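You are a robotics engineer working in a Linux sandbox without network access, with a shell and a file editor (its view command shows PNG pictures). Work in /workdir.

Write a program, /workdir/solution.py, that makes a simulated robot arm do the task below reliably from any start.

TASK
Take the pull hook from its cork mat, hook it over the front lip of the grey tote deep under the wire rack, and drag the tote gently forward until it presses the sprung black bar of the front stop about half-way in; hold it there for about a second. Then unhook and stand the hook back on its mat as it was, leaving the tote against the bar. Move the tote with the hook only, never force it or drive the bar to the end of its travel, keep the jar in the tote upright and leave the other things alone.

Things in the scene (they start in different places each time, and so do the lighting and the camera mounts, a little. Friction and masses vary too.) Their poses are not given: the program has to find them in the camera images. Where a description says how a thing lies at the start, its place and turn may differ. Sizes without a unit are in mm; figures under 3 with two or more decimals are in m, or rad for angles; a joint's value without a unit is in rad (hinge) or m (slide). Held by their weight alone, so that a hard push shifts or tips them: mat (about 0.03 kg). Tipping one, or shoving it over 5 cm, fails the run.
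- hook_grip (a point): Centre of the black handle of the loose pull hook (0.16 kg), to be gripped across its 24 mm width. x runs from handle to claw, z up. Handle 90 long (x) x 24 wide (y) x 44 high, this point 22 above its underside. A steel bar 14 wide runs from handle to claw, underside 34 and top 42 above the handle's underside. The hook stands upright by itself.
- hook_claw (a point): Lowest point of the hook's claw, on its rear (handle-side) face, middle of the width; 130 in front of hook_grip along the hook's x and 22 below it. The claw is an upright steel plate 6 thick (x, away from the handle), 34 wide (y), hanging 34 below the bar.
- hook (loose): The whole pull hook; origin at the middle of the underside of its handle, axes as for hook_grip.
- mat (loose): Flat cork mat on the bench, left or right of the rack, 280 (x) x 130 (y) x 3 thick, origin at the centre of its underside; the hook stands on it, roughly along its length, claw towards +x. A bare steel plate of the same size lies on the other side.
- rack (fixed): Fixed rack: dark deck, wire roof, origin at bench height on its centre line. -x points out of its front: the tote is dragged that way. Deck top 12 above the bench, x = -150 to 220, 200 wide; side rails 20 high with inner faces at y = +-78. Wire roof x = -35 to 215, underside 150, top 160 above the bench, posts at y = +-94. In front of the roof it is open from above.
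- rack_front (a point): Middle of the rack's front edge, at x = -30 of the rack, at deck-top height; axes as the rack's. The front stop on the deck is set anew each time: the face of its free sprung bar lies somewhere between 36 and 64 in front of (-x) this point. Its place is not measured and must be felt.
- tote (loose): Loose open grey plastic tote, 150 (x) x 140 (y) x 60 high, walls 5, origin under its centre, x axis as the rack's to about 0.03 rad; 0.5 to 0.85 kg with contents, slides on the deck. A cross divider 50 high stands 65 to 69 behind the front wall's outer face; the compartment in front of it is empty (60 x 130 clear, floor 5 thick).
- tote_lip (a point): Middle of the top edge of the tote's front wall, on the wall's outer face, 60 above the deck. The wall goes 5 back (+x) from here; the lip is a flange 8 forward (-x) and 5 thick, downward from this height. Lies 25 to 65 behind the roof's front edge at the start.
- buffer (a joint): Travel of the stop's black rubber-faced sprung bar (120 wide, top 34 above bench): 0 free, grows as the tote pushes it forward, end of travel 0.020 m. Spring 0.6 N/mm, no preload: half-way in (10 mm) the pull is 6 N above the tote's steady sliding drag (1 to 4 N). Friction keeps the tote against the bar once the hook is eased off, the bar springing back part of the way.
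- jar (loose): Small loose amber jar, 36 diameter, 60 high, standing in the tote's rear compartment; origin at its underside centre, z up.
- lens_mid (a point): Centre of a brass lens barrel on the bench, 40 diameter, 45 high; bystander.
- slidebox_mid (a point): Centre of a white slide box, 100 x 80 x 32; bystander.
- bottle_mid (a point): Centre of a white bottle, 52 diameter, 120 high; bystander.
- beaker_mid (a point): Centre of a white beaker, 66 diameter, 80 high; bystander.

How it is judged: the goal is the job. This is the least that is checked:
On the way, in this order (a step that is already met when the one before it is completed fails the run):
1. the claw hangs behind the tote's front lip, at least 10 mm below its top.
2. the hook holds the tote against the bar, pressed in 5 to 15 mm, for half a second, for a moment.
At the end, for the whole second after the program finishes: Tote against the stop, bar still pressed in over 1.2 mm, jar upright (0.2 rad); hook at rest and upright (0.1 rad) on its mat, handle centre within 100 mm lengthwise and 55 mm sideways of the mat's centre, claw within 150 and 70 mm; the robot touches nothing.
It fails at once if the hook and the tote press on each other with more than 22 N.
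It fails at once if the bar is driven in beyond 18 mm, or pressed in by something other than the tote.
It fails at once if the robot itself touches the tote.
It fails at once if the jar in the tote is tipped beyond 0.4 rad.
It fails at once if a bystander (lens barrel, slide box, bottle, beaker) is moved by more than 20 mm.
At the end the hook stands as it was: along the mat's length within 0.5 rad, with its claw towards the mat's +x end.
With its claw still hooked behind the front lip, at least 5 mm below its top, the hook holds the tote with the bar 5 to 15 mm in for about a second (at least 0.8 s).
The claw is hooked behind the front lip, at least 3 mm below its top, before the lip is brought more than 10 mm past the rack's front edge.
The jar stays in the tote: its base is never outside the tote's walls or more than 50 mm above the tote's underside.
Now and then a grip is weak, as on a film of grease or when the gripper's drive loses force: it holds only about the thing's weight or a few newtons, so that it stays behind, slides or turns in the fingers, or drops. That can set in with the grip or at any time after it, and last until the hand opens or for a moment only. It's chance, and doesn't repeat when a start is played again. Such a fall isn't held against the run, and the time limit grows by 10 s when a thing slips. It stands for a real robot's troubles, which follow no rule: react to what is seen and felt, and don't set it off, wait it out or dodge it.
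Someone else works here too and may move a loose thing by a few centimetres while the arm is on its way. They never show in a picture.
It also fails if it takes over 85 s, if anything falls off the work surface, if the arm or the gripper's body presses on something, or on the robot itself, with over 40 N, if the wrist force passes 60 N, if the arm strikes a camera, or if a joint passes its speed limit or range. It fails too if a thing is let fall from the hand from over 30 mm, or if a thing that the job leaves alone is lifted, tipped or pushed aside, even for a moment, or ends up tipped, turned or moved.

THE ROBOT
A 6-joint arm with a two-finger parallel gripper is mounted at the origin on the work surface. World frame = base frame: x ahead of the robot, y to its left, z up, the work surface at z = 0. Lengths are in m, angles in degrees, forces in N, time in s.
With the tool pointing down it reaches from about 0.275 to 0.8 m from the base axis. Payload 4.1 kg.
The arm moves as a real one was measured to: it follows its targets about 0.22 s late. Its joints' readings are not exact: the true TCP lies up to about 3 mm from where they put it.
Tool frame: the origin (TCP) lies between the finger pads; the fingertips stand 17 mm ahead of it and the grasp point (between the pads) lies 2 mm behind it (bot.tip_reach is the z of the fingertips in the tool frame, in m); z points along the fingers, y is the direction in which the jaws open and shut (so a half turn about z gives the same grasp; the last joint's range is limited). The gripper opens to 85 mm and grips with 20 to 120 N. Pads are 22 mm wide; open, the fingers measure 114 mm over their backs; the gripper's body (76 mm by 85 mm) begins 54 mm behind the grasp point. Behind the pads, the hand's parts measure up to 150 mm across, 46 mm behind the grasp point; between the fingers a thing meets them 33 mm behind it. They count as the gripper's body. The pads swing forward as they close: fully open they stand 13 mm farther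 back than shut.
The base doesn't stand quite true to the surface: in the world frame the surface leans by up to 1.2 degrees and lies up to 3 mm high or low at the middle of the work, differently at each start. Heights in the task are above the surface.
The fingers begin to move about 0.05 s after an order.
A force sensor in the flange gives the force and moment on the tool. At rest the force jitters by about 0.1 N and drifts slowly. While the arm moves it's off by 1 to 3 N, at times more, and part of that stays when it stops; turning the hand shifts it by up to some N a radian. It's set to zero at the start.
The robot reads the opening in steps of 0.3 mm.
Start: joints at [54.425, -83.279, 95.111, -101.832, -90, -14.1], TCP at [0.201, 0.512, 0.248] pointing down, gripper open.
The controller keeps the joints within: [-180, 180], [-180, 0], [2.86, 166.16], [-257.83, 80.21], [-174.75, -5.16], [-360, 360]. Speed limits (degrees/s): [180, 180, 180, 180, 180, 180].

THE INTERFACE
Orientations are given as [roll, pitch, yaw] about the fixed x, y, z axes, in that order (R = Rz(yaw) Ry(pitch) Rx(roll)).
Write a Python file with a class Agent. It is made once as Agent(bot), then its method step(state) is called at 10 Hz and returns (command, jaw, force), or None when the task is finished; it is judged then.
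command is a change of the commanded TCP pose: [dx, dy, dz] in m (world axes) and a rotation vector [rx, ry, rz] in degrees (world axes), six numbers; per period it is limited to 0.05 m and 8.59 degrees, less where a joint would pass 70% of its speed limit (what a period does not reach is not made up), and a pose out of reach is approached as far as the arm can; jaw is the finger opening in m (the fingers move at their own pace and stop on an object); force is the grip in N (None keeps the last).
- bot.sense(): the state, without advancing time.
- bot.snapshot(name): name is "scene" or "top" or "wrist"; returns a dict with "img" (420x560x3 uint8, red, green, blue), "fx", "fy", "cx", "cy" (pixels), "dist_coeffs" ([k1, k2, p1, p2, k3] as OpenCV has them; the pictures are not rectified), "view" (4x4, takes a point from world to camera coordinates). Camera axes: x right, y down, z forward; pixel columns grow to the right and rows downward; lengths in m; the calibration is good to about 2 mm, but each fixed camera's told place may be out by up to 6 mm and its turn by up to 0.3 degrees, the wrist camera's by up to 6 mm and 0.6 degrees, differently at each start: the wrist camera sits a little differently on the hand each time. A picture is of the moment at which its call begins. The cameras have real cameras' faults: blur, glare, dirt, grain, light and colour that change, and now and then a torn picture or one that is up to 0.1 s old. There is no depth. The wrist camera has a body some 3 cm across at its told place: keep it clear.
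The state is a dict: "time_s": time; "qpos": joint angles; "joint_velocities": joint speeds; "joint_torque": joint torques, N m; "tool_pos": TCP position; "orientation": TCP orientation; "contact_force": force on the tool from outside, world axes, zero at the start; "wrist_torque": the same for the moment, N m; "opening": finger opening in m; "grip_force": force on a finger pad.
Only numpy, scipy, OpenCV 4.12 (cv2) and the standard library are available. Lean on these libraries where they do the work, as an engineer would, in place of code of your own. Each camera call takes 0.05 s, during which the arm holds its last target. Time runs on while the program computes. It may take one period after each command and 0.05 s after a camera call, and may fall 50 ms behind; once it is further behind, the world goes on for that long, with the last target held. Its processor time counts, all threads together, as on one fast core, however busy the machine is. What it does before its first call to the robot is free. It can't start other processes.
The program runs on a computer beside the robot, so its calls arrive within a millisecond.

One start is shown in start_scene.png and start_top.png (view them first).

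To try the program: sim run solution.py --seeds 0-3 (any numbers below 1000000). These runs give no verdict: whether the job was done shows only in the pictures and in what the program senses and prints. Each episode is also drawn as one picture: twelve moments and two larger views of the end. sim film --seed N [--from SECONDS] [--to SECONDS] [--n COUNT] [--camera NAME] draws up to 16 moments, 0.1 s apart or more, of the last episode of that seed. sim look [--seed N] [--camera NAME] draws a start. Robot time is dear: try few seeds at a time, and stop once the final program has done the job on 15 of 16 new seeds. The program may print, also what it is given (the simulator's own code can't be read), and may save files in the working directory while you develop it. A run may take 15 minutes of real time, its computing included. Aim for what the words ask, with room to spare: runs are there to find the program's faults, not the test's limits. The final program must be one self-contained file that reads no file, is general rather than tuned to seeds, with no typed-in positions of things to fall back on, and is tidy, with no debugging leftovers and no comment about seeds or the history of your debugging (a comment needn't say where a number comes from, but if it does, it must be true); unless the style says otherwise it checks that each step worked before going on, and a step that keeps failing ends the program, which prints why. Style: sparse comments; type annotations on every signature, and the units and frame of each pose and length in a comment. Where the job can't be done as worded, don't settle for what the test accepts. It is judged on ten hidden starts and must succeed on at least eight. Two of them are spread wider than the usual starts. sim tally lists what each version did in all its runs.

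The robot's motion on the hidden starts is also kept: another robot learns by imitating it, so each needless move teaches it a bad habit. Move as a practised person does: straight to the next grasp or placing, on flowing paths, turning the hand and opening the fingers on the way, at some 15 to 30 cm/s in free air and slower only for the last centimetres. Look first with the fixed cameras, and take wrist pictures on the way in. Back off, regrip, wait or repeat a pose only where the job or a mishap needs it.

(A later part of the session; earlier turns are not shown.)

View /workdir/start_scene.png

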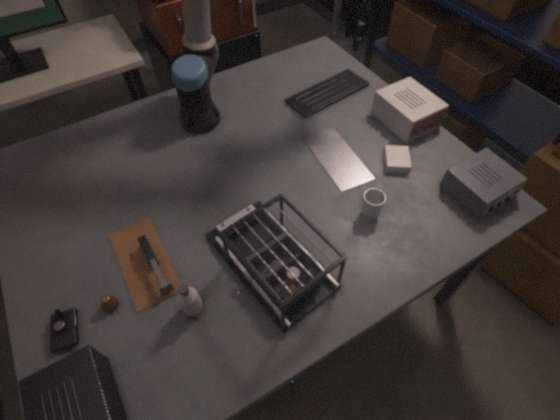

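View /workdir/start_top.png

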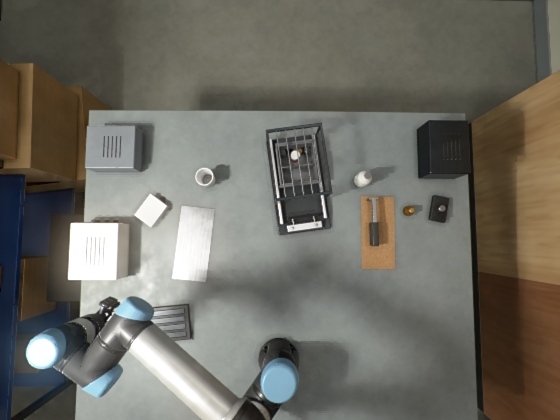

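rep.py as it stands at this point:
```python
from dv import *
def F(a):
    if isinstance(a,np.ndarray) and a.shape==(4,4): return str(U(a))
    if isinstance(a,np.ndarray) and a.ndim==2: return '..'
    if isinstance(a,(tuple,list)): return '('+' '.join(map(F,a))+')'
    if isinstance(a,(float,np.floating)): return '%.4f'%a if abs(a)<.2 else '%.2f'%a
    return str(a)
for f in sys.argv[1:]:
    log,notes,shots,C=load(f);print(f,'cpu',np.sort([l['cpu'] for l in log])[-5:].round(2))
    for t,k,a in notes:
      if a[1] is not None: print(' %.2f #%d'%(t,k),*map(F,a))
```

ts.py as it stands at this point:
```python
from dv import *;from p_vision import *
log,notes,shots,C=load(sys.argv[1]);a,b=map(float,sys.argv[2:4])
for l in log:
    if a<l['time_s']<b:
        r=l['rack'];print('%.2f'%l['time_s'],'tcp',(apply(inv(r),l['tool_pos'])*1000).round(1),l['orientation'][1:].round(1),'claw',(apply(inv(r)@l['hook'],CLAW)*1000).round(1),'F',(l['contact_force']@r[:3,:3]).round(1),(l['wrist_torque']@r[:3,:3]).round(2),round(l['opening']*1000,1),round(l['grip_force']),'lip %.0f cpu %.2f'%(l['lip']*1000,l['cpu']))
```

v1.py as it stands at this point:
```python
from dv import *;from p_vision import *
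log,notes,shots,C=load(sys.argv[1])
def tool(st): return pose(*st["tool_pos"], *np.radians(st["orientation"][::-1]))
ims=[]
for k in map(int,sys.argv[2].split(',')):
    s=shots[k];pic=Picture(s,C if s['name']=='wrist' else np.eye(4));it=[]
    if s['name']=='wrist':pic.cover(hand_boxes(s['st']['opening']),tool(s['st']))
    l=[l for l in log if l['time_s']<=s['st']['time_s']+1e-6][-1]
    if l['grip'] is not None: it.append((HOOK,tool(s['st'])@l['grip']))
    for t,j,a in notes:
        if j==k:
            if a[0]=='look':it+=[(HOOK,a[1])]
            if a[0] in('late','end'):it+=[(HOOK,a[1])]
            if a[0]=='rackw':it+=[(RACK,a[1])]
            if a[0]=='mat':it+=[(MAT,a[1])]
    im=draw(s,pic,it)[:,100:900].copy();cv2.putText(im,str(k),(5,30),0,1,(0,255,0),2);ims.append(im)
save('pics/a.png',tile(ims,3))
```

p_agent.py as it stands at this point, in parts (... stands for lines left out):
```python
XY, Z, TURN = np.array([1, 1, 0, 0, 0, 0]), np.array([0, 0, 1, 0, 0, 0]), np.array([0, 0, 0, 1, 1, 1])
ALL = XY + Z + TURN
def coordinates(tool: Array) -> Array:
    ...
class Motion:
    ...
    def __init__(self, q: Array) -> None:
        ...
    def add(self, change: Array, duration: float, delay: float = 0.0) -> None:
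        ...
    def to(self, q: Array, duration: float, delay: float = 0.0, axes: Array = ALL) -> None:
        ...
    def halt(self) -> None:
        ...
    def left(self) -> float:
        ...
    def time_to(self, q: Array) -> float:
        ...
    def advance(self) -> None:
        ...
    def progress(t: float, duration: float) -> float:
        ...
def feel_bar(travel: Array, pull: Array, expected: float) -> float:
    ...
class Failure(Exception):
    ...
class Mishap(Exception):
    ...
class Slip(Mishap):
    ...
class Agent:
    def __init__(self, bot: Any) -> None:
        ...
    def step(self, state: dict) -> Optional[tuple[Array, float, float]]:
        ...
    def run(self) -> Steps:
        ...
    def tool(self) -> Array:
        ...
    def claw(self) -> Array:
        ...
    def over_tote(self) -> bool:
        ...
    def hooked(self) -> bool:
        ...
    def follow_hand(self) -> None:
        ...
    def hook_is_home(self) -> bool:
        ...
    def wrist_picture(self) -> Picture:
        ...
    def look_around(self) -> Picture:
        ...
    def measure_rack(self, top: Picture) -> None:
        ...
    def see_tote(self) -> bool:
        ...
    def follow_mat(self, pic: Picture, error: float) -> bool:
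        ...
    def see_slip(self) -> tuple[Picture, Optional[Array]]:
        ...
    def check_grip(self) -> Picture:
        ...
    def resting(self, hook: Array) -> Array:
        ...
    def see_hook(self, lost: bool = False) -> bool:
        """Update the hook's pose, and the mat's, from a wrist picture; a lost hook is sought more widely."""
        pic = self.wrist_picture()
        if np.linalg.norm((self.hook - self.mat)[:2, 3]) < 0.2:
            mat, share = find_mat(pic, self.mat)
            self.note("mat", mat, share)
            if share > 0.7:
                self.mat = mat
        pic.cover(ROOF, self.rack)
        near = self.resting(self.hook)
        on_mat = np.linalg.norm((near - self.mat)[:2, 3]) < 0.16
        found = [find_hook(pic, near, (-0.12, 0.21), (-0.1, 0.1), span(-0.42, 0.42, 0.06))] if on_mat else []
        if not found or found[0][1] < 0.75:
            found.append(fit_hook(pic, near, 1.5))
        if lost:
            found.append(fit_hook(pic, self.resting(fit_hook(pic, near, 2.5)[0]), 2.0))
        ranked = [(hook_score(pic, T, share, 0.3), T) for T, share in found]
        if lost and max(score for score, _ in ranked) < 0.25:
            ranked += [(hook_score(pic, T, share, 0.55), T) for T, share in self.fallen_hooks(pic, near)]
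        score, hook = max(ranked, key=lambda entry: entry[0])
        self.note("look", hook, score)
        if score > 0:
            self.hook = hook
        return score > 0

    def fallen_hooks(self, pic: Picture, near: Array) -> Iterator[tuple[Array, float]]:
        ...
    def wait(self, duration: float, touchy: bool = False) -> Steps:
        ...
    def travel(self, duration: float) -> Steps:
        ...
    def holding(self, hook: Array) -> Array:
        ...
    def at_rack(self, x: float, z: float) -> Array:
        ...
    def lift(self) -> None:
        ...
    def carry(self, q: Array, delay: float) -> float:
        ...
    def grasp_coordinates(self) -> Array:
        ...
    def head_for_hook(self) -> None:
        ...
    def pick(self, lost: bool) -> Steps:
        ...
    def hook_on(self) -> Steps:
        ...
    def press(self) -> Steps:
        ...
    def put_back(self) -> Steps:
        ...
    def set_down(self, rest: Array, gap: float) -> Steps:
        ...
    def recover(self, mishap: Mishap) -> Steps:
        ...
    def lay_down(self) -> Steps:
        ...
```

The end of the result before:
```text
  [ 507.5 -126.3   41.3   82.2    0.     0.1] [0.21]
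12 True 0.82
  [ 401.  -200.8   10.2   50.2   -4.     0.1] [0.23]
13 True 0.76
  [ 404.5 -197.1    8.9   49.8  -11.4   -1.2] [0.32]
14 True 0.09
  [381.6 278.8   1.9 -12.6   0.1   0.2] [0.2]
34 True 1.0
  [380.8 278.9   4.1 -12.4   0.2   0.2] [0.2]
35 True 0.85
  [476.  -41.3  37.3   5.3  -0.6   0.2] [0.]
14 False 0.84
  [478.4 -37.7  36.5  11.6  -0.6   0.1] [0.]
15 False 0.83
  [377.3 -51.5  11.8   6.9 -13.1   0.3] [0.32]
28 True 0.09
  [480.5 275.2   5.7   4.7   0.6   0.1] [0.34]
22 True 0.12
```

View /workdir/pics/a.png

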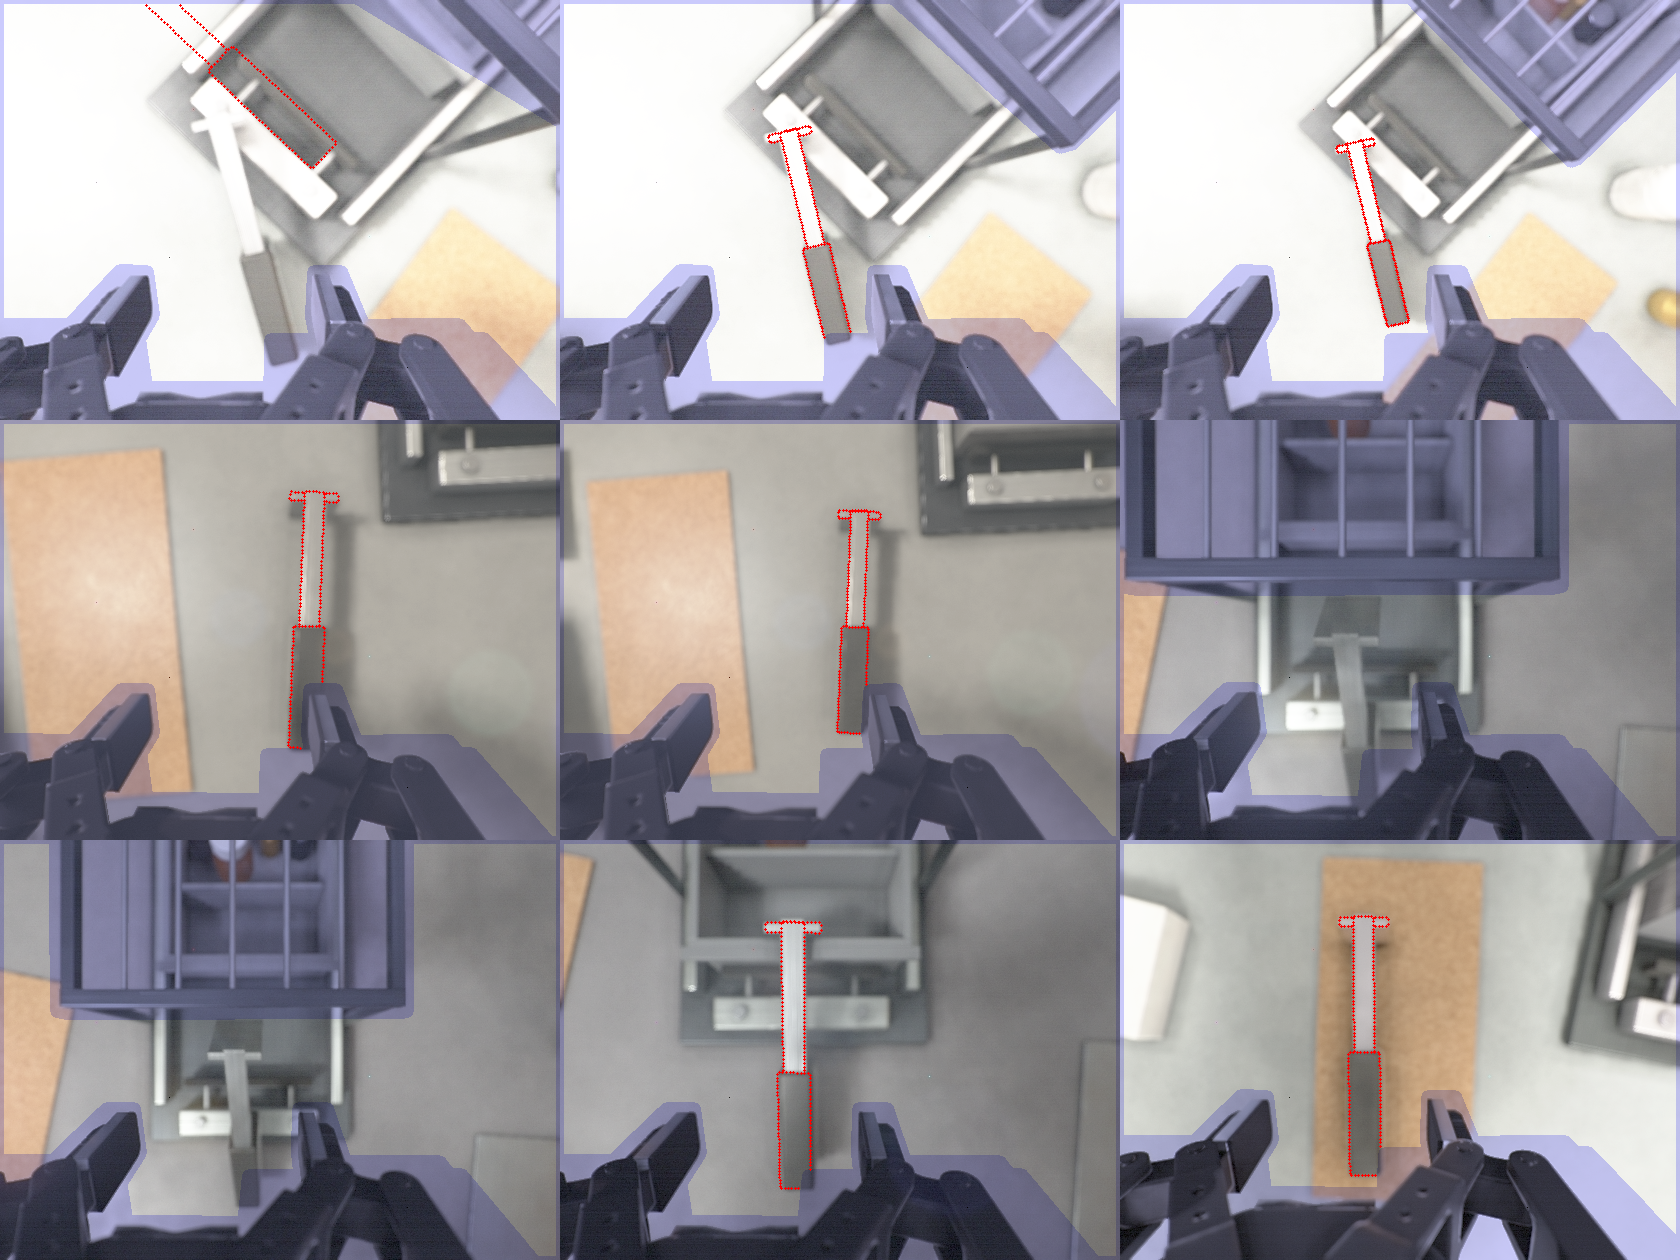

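```bash
cd /workdir; export OPENBLAS_NUM_THREADS=1; sed -i 's/hook_score(pic, T, share, 0.55), T)/hook_score(pic, T, share, 0.68), T)/' p_agent.py; python3 t9.py | paste - - | cut -c1-100; mv data/r_* data/o; (cat p_vision.py p_agent.py p_log.py; echo "MODES={572:'over',637:'back',608:'hold',643:'gate'}"; cat p_hack.py) > hack.py;  sim run hack.py --seeds 1-2; sim run hack.py --seeds 5;sim run hack.py --seeds 7;  python3 rep.py data/r_* | grep -v " mat \| mount "
```

```text
  [ 401.6 -193.4    8.    37.   -11.4    0.1] [0.]	12 False 0.78
  [ 401.  -200.8   10.2   50.2   -4.     0.1] [0.23]	13 True 0.76
  [ 404.5 -197.1    8.9   49.8  -11.4   -1.2] [0.32]	14 True 0.09
  [381.6 278.8   1.9 -12.6   0.1   0.2] [0.2]	34 True 0.91
  [380.8 278.9   4.1 -12.4   0.2   0.2] [0.2]	35 True 0.82
  [476.  -41.3  37.3   5.3  -0.6   0.2] [0.]	14 False 0.9
  [478.4 -37.7  36.5  11.6  -0.6   0.1] [0.]	15 False 0.9
  [377.3 -51.5  11.8   6.9 -13.1   0.3] [0.32]	28 True 0.07
  [480.5 275.2   5.7   4.7   0.6   0.1] [0.34]	22 True 0.1
seed 1: stopped at 8.00 s: the force at the wrist passed 60 N (8.0 s, 0.24 s of it while the program computed)
  peaks (forces smoothed over 0.04 s; joint_speed as a share of its limit): {'wrist_N': 63.88, 'joint_speed': 0.4}
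  printed:
    /workdir/data/r_19443_127077.pkl
    hack over 7.4 [ 0.023 -0.     0.089]
    7.9 s: the hook left the fingers
seed 2: ran (23.09 s, 1.84 s of it while the program computed)
  peaks (forces smoothed over 0.04 s; joint_speed as a share of its limit): {'wrist_N': 8.93, 'joint_speed': 0.34}
  printed:
    /workdir/data/r_19443_126744.pkl
    hack back 15.7 [-0.133  0.109  0.092]
    16.2 s: the hook left the fingers
    Stopped: the hook is lost, or has fallen on its side
    END pressed-in mm 10.6 hook on mat [ -60. -125.   -5.]
seed 1 drawn, picture: /workdir/pics/film_34_1.png
seed 2 drawn, picture: /workdir/pics/film_34_2.png
2 run
seed 5: ran (50.53 s, 0.18 s of it while the program computed)
  peaks (forces smoothed over 0.04 s; joint_speed as a share of its limit): {'wrist_N': 15.88, 'joint_speed': 0.36}
  printed:
    /workdir/data/r_19485_125754.pkl
    hack hold 13.4 [-0.093 -0.     0.051]
    14.0 s: the hook left the fingers
    20.3 s: the bar was not felt
    25.2 s: the hook slipped in the fingers
    33.3 s: the hook slipped in the fingers
    END pressed-in mm 11.0 hook on mat [-26. -20.   7.]
seed 5 drawn, picture: /workdir/pics/film_35_5.png
1 run
seed 7: ran (28.62 s, 0.17 s of it while the program computed)
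  peaks (forces smoothed over 0.04 s; joint_speed as a share of its limit): {'wrist_N': 9.7, 'joint_speed': 0.36}
  printed:
    /workdir/data/r_19577_123818.pkl
    hack gate 8.5 [-0.044 -0.002  0.089]
    9.0 s: the hook left the fingers
    END pressed-in mm 7.1 hook on mat [-23.  21.  -7.]
seed 7 drawn, picture: /workdir/pics/film_36_7.png
1 run
data/r_19443_126744.pkl cpu [0.12 0.61 0.91 0.94 0.97]
 0.00 #0 cal [-3.7  0.4  1.8  0.1 -0.  -0. ] 0.76
 0.00 #1 survey [456.2 438.2   0.   -5.6   0.    0. ] [398.7 450.2   3.  -12.    0.   -0. ] 0.96
 0.00 #1 rack [637.7  87.5   0.5  -7.4   0.    0.1] 0.77 -0.1200 3.81
 1.76 #2 look [391.3 445.6  10.6 -12.2   0.    0. ] 0.28
 2.11 #3 look [391.2 445.7  10.6 -11.8   0.1   0.1] 0.30
 2.46 #4 look [391.3 446.   10.2 -11.6   0.1   0.2] 0.33
 2.71 #5 look [391.6 446.1  10.  -11.7   0.1   0.2] 0.36
 3.96 #6 grip [-0.1 -0.  -0.5  0.   0.  -0. ] [ 0.9  0.8 -1.1 -0.5  0.1 -0. ] 0.80
 5.76 #10 lip 0.0050 6.53
 6.31 #11 rackw [630.1  76.4   2.4  -7.6   0.1  -0. ] 0.73
 6.66 #12 rackw [630.6  76.4   2.2  -7.7   0.2   0.3] 0.75
 6.91 #13 rackw [630.5  76.9   2.2  -7.3  -0.    0.6] 0.73
 7.16 #14 rackw [630.4  77.    2.4  -7.3  -0.2   0.6] 0.70
 12.51 #27 felt .. 0.0710 0.0720 8.16
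 15.76 #32 held [  0.5  -0.1 -10.3  -0.1  -0.6   0. ]
 17.76 #34 look [403.9 355.1   4.3  -2.8  -0.    0.4] 0.0000
 19.43 #35 look [352.5 225.2   3.3 -10.7   0.1   0.4] 0.0000
 21.22 #36 look [366.  360.7   4.3  -3.7   0.    0.4] 0.0000
data/r_19443_127077.pkl cpu [0.08 0.09 0.11 0.19 0.45]
 0.00 #0 cal [-1.8 -4.2 -1.1  0.1 -0.  -0. ] 0.78
 0.00 #1 survey [419.  232.4   0.   -4.2   0.    0. ] [391.9 236.4   3.  -10.2   0.    0. ] 0.86
 0.00 #1 rack [572.4 -20.8  -0.2   7.5   0.2   0.1] 0.84 -0.1280 4.00
 2.09 #2 look [395.7 229.5   5.7 -10.1   0.2  -0.1] 0.26
 2.49 #3 look [395.9 229.    5.7  -9.9   0.4  -0.1] 0.24
 2.84 #4 look [395.2 229.4   6.3 -10.1   0.5  -0.1] 0.23
 3.09 #5 look [395.4 229.3   6.4 -10.    0.6  -0.1] 0.25
 4.34 #6 grip [-0.1  0.  -0.4  0.   0.   0. ] [ 3.  -0.1 -0.4  0.2  0.1  0. ] 0.97
 5.89 #9 lip 0.0120 7.47
 6.44 #10 rackw [578.  -26.7   0.1   7.8   0.2   0.1] 0.77
 6.79 #11 rackw [578.1 -26.5  -0.    7.8   0.3   0.2] 0.61
 7.04 #12 rackw [578.  -26.3   0.5   8.2   0.4  -0.2] 0.63
 7.29 #13 rackw [578.7 -26.4   0.5   7.9   0.5   0.1] 0.68
data/r_19485_125754.pkl cpu [0.12 0.14 0.15 0.16 0.41]
 0.00 #0 cal [ 4.9  0.9  2.2  0.  -0.  -0. ] 0.64
 0.00 #1 survey [ 363.1 -255.     0.    -7.7    0.     0. ] [ 353.6 -273.3    3.    14.7    0.    -0. ] 0.81
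 0.00 #1 rack [607.8  88.2  -2.8  -4.2   0.1   0.2] 0.93 -0.1340 3.96
 3.48 #2 look [ 353.9 -277.4   -1.1   16.3    0.     0.1] 0.24
 3.83 #3 look [ 355.  -279.4   -1.2   17.3   -0.     0.1] 0.27
 4.18 #4 look [ 355.  -279.7   -1.5   17.3   -0.1    0.2] 0.27
 4.43 #5 look [ 355.1 -279.8   -1.7   17.3   -0.2    0.3] 0.27
 5.68 #6 grip [-0.   0.  -0.3  0.   0.  -0. ] [ 0.7  0.8 -1.3 -0.3  0.1 -0. ] 0.94
 7.68 #10 lip -0.0040 5.73
 8.23 #11 rackw [606.7  89.2   0.4  -3.5   0.    0.2] 0.71
 8.58 #12 rackw [606.8  89.5   0.5  -3.4   0.1   0.3] 0.73
 8.83 #13 rackw [607.   89.5   0.5  -3.5   0.1   0.4] 0.61
 9.08 #14 rackw [608.6  88.8   0.7  -4.2  -0.    0.6] 0.65
 13.73 #25 held [ 0.9 -0.1 -9.  -0.   5.3  0. ]
 15.33 #27 look [397.7 107.2  12.   -7.  -13.3   0.3] 0.32
 15.38 #28 look [397.9 107.2  12.   -7.2 -14.2   0.4] 0.31
 15.73 #29 look [398.  107.2  11.9  -7.1 -14.2   0.3] 0.31
 15.98 #30 look [398.2 107.1  12.1  -7.2 -14.2   0.4] 0.27
 17.23 #31 grip [  6.1   0.   -2.8   0.  -12.4  -0. ] [  7.1   0.2  -2.7  -0.3 -12.4   0.1] 0.65
 20.33 #37 felt [] 0.0850 0.0850 2.04
 20.88 #38 held [ 2.5  0.  -3.6  0.   2.2 -0. ]
 21.68 #40 lip -0.1010 7.01
 22.23 #41 rackw [606.6  89.3   1.1  -3.4   0.1   0.4] 0.71
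 22.58 #42 rackw [606.6  88.9   1.1  -3.5   0.    0.4] 0.67
 22.83 #43 rackw [606.6  89.    0.9  -3.5   0.    0.5] 0.71
 23.08 #44 rackw [606.6  89.1   1.   -3.4   0.1   0.5] 0.66
 24.38 #46 held [ 2.4 -0.  -3.  -0.   2.4  0. ]
 24.78 #48 held [ 2.4  0.  -3.   0.   2.4 -0. ]
 25.18 #50 held [ 2.5  0.  -3.2  0.   2.2 -0. ]
 25.23 #51 held [ 2.5  0.  -3.3  0.   2.2 -0. ]
 29.13 #53 look [398.5 101.4  11.5  -3.2 -14.2   0.4] 0.28
 29.18 #54 look [398.5 101.4  11.6  -3.2 -14.2   0.5] 0.26
 29.43 #55 look [398.  101.4  12.1  -3.2 -14.3   0.5] 0.26
 30.68 #56 grip [  6.1   0.   -2.8   0.  -12.5   0. ] [  7.1   0.2  -2.7  -0.3 -12.5   0.1] 0.79
 33.23 #61 held [ 3.1  0.  -0.9  0.   1.  -0. ]
 33.28 #62 held [ 3.2  0.  -0.8  0.   1.  -0. ]
 37.18 #64 look [397.8 101.4  11.5  -3.2 -14.2   0.4] 0.28
 37.23 #65 look [397.8 101.4  11.4  -3.2 -14.2   0.5] 0.29
 37.48 #66 look [397.8 101.5  11.4  -3.2 -14.2   0.5] 0.29
 38.73 #67 grip [  6.1   0.   -2.8   0.  -12.5  -0. ] [  7.2   0.1  -2.5  -0.3 -12.5   0.1] 0.65
 41.98 #74 felt [] 0.0850 0.0850 8.25
 45.68 #80 lip -0.1010 7.80
 49.18 #84 look [ 335.  -273.5   -2.7   -0.6   -0.1    0.3] 0.29
data/r_19577_123818.pkl cpu [0.06 0.09 0.13 0.15 0.37]
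 0.00 #0 cal [ 0.3 -1.8 -0.8  0.  -0.  -0. ] 0.73
 0.00 #1 survey [ 469.1 -299.2    0.     8.3    0.     0. ] [ 451.6 -277.     3.   -15.9   -0.    -0. ] 0.76
 0.00 #1 rack [643.   27.6  -1.9  -4.7   0.1   0. ] 0.89 -0.1285 4.00
 3.58 #2 look [ 448.8 -279.1   -1.6  -14.5   -0.     0.1] 0.31
 3.92 #3 look [ 449.  -279.4   -0.8  -13.9   -0.1    0.2] 0.36
 4.28 #4 look [ 449.1 -279.3   -0.3  -14.    -0.1    0.3] 0.36
 4.53 #5 look [ 449.7 -279.4   -0.8  -13.8   -0.1    0.5] 0.37
 5.78 #6 grip [-0.1  0.  -0.3  0.   0.  -0. ] [ 1.9  0.8 -0.8  0.   0.1 -0. ] 0.82
 7.58 #10 lip 0.0240 6.27
 8.12 #11 rackw [641.9  30.2   1.   -4.4   0.    0.1] 0.62
 8.47 #12 rackw [642.2  30.    2.5  -4.5   0.1   0.4] 0.63
 8.72 #13 held [ 0.2  0.   8.1  0.  -4.1 -0. ]
 8.78 #14 rackw [642.1  29.7   3.   -4.5  -0.1   0.7] 0.68
 10.53 #15 look [491.3  39.3  41.1  -4.6  -0.    0.4] 0.37
 10.57 #16 look [490.8  39.5  39.1  -4.6   0.    0.4] 0.38
 10.82 #17 look [490.8  39.5  39.2  -4.6   0.    0.4] 0.41
 12.07 #18 grip [-0.3  0.  -5.9 -0.   0.1 -0. ] [-1.8 -0.9 -7.1  0.3  0.1  0. ] 0.71
 12.88 #20 lip 0.0240 6.26
 13.43 #21 rackw [642.1  30.2   1.9  -4.3   0.    0.6] 0.74
 13.78 #22 rackw [642.3  30.1   2.   -4.4   0.    0.9] 0.74
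 14.03 #23 rackw [642.2  29.9   2.2  -4.4  -0.2   1. ] 0.77
 14.28 #24 rackw [641.4  29.8   2.6  -4.4  -0.2   1.3] 0.75
 16.27 #28 held [ 4.1  0.1 -0.9  0.   0.3 -0. ]
 20.27 #40 felt .. 0.0799 0.0827 7.34
 23.77 #46 lip -0.0920 5.86
 27.27 #50 look [ 439.7 -280.7   -0.1    1.5   -0.3    0.5] 0.37
```

```bash
cd /workdir; export OPENBLAS_NUM_THREADS=1; python3 ts.py data/r_19443_127077.pkl 7.2 9; python3 ts.py data/r_19485_125754.pkl 17 21; python3 v1.py data/r_19485_125754.pkl 30,31,35,37,51,62;cp pics/a.png pics/c.png;  python3 v1.py data/r_19443_126744.pkl 34,35,36
```

View /workdir/pics/c.png

View /workdir/pics/a.png

```text
7.29 tcp [-107.8    0.2  117. ] [-14.8   7.5] claw [10.2 -0.  89.8] F [-5.1 -0.8 -2.4] [-0.    0.52 -0.03] 23.2 59 lip 12 cpu 0.05
7.44 tcp [-95.1  -0.  116.5] [-14.8   7.5] claw [22.9 -0.2 89.2] F [-5.4  0.9 -2.1] [ 0.    0.53 -0.01] 23.2 59 lip 12 cpu 0.00
7.54 tcp [-89.5  -0.  116. ] [-14.8   7.6] claw [28.6 -0.2 88.8] F [-5.3  0.4 -0.5] [-0.02  0.39 -0.02] 27.7 0 lip 12 cpu 0.00
7.64 tcp [-85.6  -0.  114.6] [-14.8   7.6] claw [32.5 -0.2 87.3] F [-4.8 -0.1 -0. ] [-0.    0.39 -0.02] 28.0 0 lip 12 cpu 0.00
7.74 tcp [-83.3  -0.  110.9] [-14.8   7.6] claw [34.7 -0.1 83.6] F [-4.9 -0.3  1.1] [ 0.    0.39 -0.02] 28.0 0 lip 12 cpu 0.00
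7.84 tcp [-82.3   0.  104.7] [-14.8   7.6] claw [35.7 -0.1 77.4] F [-5.1  1.4 -0.1] [ 0.01  0.42 -0.01] 22.2 0 lip 12 cpu 0.00
7.94 tcp [-81.8  -0.   97.1] [-14.7   7.6] claw [35.7 -0.1 77.4] F [-12.6   3.7  25.5] [1.   0.84 0.22] 7.3 15 lip 12 cpu 0.00
17.03 tcp [-201.7    4.7   41.6] [-16.7  -7.2] claw [-83.9  -2.7  43.2] F [ 1.6 -1.1  0.4] [-0.05  0.37 -0.05] 34.3 0 lip -100 cpu 0.00
17.13 tcp [-201.7    4.7   41.3] [-16.7  -7.2] claw [-83.9  -2.7  43.2] F [-1.4 -1.7  5.3] [-0.22  0.74  0.  ] 23.2 59 lip -100 cpu 0.00
17.23 tcp [-201.7    4.7   41.2] [-16.7  -7.2] claw [-82.9  -3.4  43.4] F [-2.8 -1.9  7.5] [-0.27  0.97 -0.01] 23.2 59 lip -100 cpu 0.02
17.38 tcp [-201.6    4.6   41.2] [-16.7  -7.2] claw [-82.9  -3.5  43.4] F [ 0.5 -1.8  3. ] [-0.26  0.39 -0.11] 23.7 35 lip -100 cpu 0.00
17.48 tcp [-201.7    4.6   41.3] [-16.6  -7.2] claw [-82.9  -3.5  43.2] F [ 1.8 -1.9 -0.6] [-0.17  0.28 -0.08] 23.7 21 lip -100 cpu 0.00
17.58 tcp [-201.7    4.5   42. ] [-16.2  -7.1] claw [-82.9  -3.3  43.1] F [ 1.1 -0.9 -1.3] [-0.02  0.52 -0.05] 23.7 21 lip -100 cpu 0.00
17.68 tcp [-201.3    4.2   44.5] [-15.1  -6.8] claw [-82.4  -3.   43.3] F [ 0.8 -1.1 -2.6] [-0.02  0.47 -0.04] 23.7 21 lip -100 cpu 0.00
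17.78 tcp [-200.2    3.6   49. ] [-13.3  -6.3] claw [-81.4  -2.5  44. ] F [ 2.  -0.3 -2.8] [-0.06  0.37 -0.06] 23.7 21 lip -100 cpu 0.00
17.88 tcp [-198.8    2.7   55.2] [-10.8  -5.6] claw [-80.3  -2.   45.1] F [ 2.7 -1.8 -2. ] [-0.06  0.23 -0.08] 23.7 21 lip -100 cpu 0.00
17.98 tcp [-197.5    1.8   62.2] [-8.2 -4.8] claw [-79.5  -1.4  46.6] F [ 3.  -0.7 -2.3] [-0.06  0.09 -0.08] 23.7 21 lip -100 cpu 0.00
18.08 tcp [-196.5    1.    68.6] [-5.9 -4.2] claw [-79.2  -0.8  48.3] F [ 3.7 -0.9 -1.1] [-0.12  0.02 -0.07] 23.7 21 lip -100 cpu 0.00
18.18 tcp [-196.     0.4   73.3] [-4.2 -3.7] claw [-79.3  -0.4  49.6] F [ 3.  -0.7 -0.7] [-0.07 -0.04 -0.06] 23.7 21 lip -100 cpu 0.00
18.28 tcp [-195.9    0.1   76. ] [-3.3 -3.4] claw [-79.6  -0.2  50.3] F [ 2.6 -0.8 -1.7] [-0.05 -0.08 -0.07] 23.7 21 lip -100 cpu 0.00
18.38 tcp [-196.5   -0.    77.3] [-2.8 -3.3] claw [-80.4  -0.1  50.7] F [ 3.  -0.8 -1.5] [-0.06 -0.08 -0.07] 23.7 21 lip -100 cpu 0.02
18.53 tcp [-198.2   -0.1   77.9] [-2.6 -3.2] claw [-82.3  -0.   50.8] F [ 3.5 -1.3 -1.9] [-0.08 -0.12 -0.08] 23.7 21 lip -100 cpu 0.00
18.63 tcp [-199.5   -0.1   78.1] [-2.5 -3.2] claw [-83.6  -0.   50.8] F [ 2.4 -0.9 -1.6] [-0.06 -0.08 -0.07] 23.7 21 lip -100 cpu 0.00
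18.73 tcp [-201.    -0.1   78.1] [-2.5 -3.2] claw [-85.1  -0.   50.8] F [ 3.2 -1.1 -1.4] [-0.05 -0.11 -0.09] 23.7 21 lip -100 cpu 0.03
18.88 tcp [-203.2   -0.1   78.1] [-2.5 -3.2] claw [-87.3  -0.   50.9] F [ 3.1 -1.  -1.3] [-0.04 -0.11 -0.1 ] 23.7 21 lip -100 cpu 0.00
18.98 tcp [-204.5   -0.1   78.2] [-2.5 -3.2] claw [-88.7  -0.   50.9] F [ 3.1 -0.9 -1.2] [-0.06 -0.08 -0.06] 23.7 21 lip -100 cpu 0.00
19.08 tcp [-206.    -0.1   78.2] [-2.5 -3.2] claw [-90.1   0.   50.9] F [ 2.9 -1.3 -1.6] [-0.07 -0.1  -0.07] 23.7 21 lip -100 cpu 0.02
19.23 tcp [-207.8   -0.1   78.2] [-2.5 -3.2] claw [-91.9  -0.   51. ] F [ 4.1 -0.5 -1.3] [-0.02 -0.35 -0.09] 23.7 21 lip -100 cpu 0.00
19.33 tcp [-208.8   -0.1   78.2] [-2.5 -3.2] claw [-92.9  -0.   51. ] F [ 4.2 -1.  -1.6] [-0.05 -0.39 -0.1 ] 23.7 20 lip -100 cpu 0.00
19.43 tcp [-209.7   -0.1   78.2] [-2.5 -3.2] claw [-93.8  -0.   51. ] F [ 4.5 -1.2 -1.1] [-0.07 -0.39 -0.11] 23.7 19 lip -100 cpu 0.00
19.53 tcp [-210.3   -0.1   78.2] [-2.5 -3.2] claw [-94.4  -0.   51. ] F [ 4.7 -1.5 -1.3] [-0.08 -0.38 -0.1 ] 23.7 19 lip -100 cpu 0.00
19.63 tcp [-210.5   -0.1   78.2] [-2.5 -3.2] claw [-94.6  -0.   51. ] F [ 4.8 -1.2 -1.1] [-0.05 -0.38 -0.12] 23.7 19 lip -100 cpu 0.02
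19.78 tcp [-210.7   -0.1   78.2] [-2.5 -3.2] claw [-94.8  -0.   51. ] F [ 5.  -1.2 -1.1] [-0.06 -0.4  -0.11] 23.7 19 lip -100 cpu 0.00
19.88 tcp [-210.7   -0.1   78.2] [-2.5 -3.2] claw [-94.8  -0.   51. ] F [ 5.3 -1.1 -1.2] [-0.05 -0.45 -0.11] 23.7 21 lip -100 cpu 0.00
19.98 tcp [-210.7   -0.1   78.2] [-2.5 -3.2] claw [-94.8  -0.   51. ] F [ 5.  -1.1 -1.1] [-0.03 -0.47 -0.11] 23.7 21 lip -100 cpu 0.02
20.13 tcp [-210.7   -0.1   78.2] [-2.5 -3.2] claw [-94.8  -0.   51. ] F [ 5.1 -1.  -1. ] [-0.04 -0.46 -0.11] 23.7 21 lip -100 cpu 0.00
20.23 tcp [-210.7   -0.1   78.2] [-2.5 -3.2] claw [-94.8  -0.   51. ] F [ 5.1 -1.3 -1.1] [-0.04 -0.47 -0.11] 23.7 21 lip -100 cpu 0.00
20.33 tcp [-210.7   -0.1   78.2] [-2.5 -3.2] claw [-94.8  -0.   51. ] F [ 5.  -1.2 -1.1] [-0.04 -0.46 -0.11] 23.7 21 lip -100 cpu 0.02
20.48 tcp [-210.7   -0.1   78.3] [-2.5 -3.2] claw [-94.8  -0.   51. ] F [ 5.3 -0.7 -1. ] [-0.03 -0.46 -0.11] 23.7 21 lip -100 cpu 0.00
20.58 tcp [-210.8   -0.1   78.7] [-2.5 -3.2] claw [-94.9  -0.   51.4] F [ 4.6 -0.9 -1.5] [-0.05 -0.32 -0.11] 23.7 21 lip -100 cpu 0.00
20.68 tcp [-210.8   -0.1   81. ] [-2.4 -3.2] claw [-94.9  -0.   53.7] F [ 3.3 -1.3 -2.2] [-0.08 -0.2  -0.08] 23.7 21 lip -100 cpu 0.00
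20.78 tcp [-210.8   -0.1   86.6] [-2.4 -3.2] claw [-94.9   0.   59.3] F [ 3.  -1.3 -3.3] [-0.07 -0.15 -0.08] 22.9 64 lip -100 cpu 0.00
20.88 tcp [-210.7   -0.    95.3] [-2.4 -3.2] claw [-94.7   0.1  72.7] F [ 3.2 -2.3 -1.7] [-0.09 -0.08 -0.06] 22.9 64 lip -100 cpu 0.12
```

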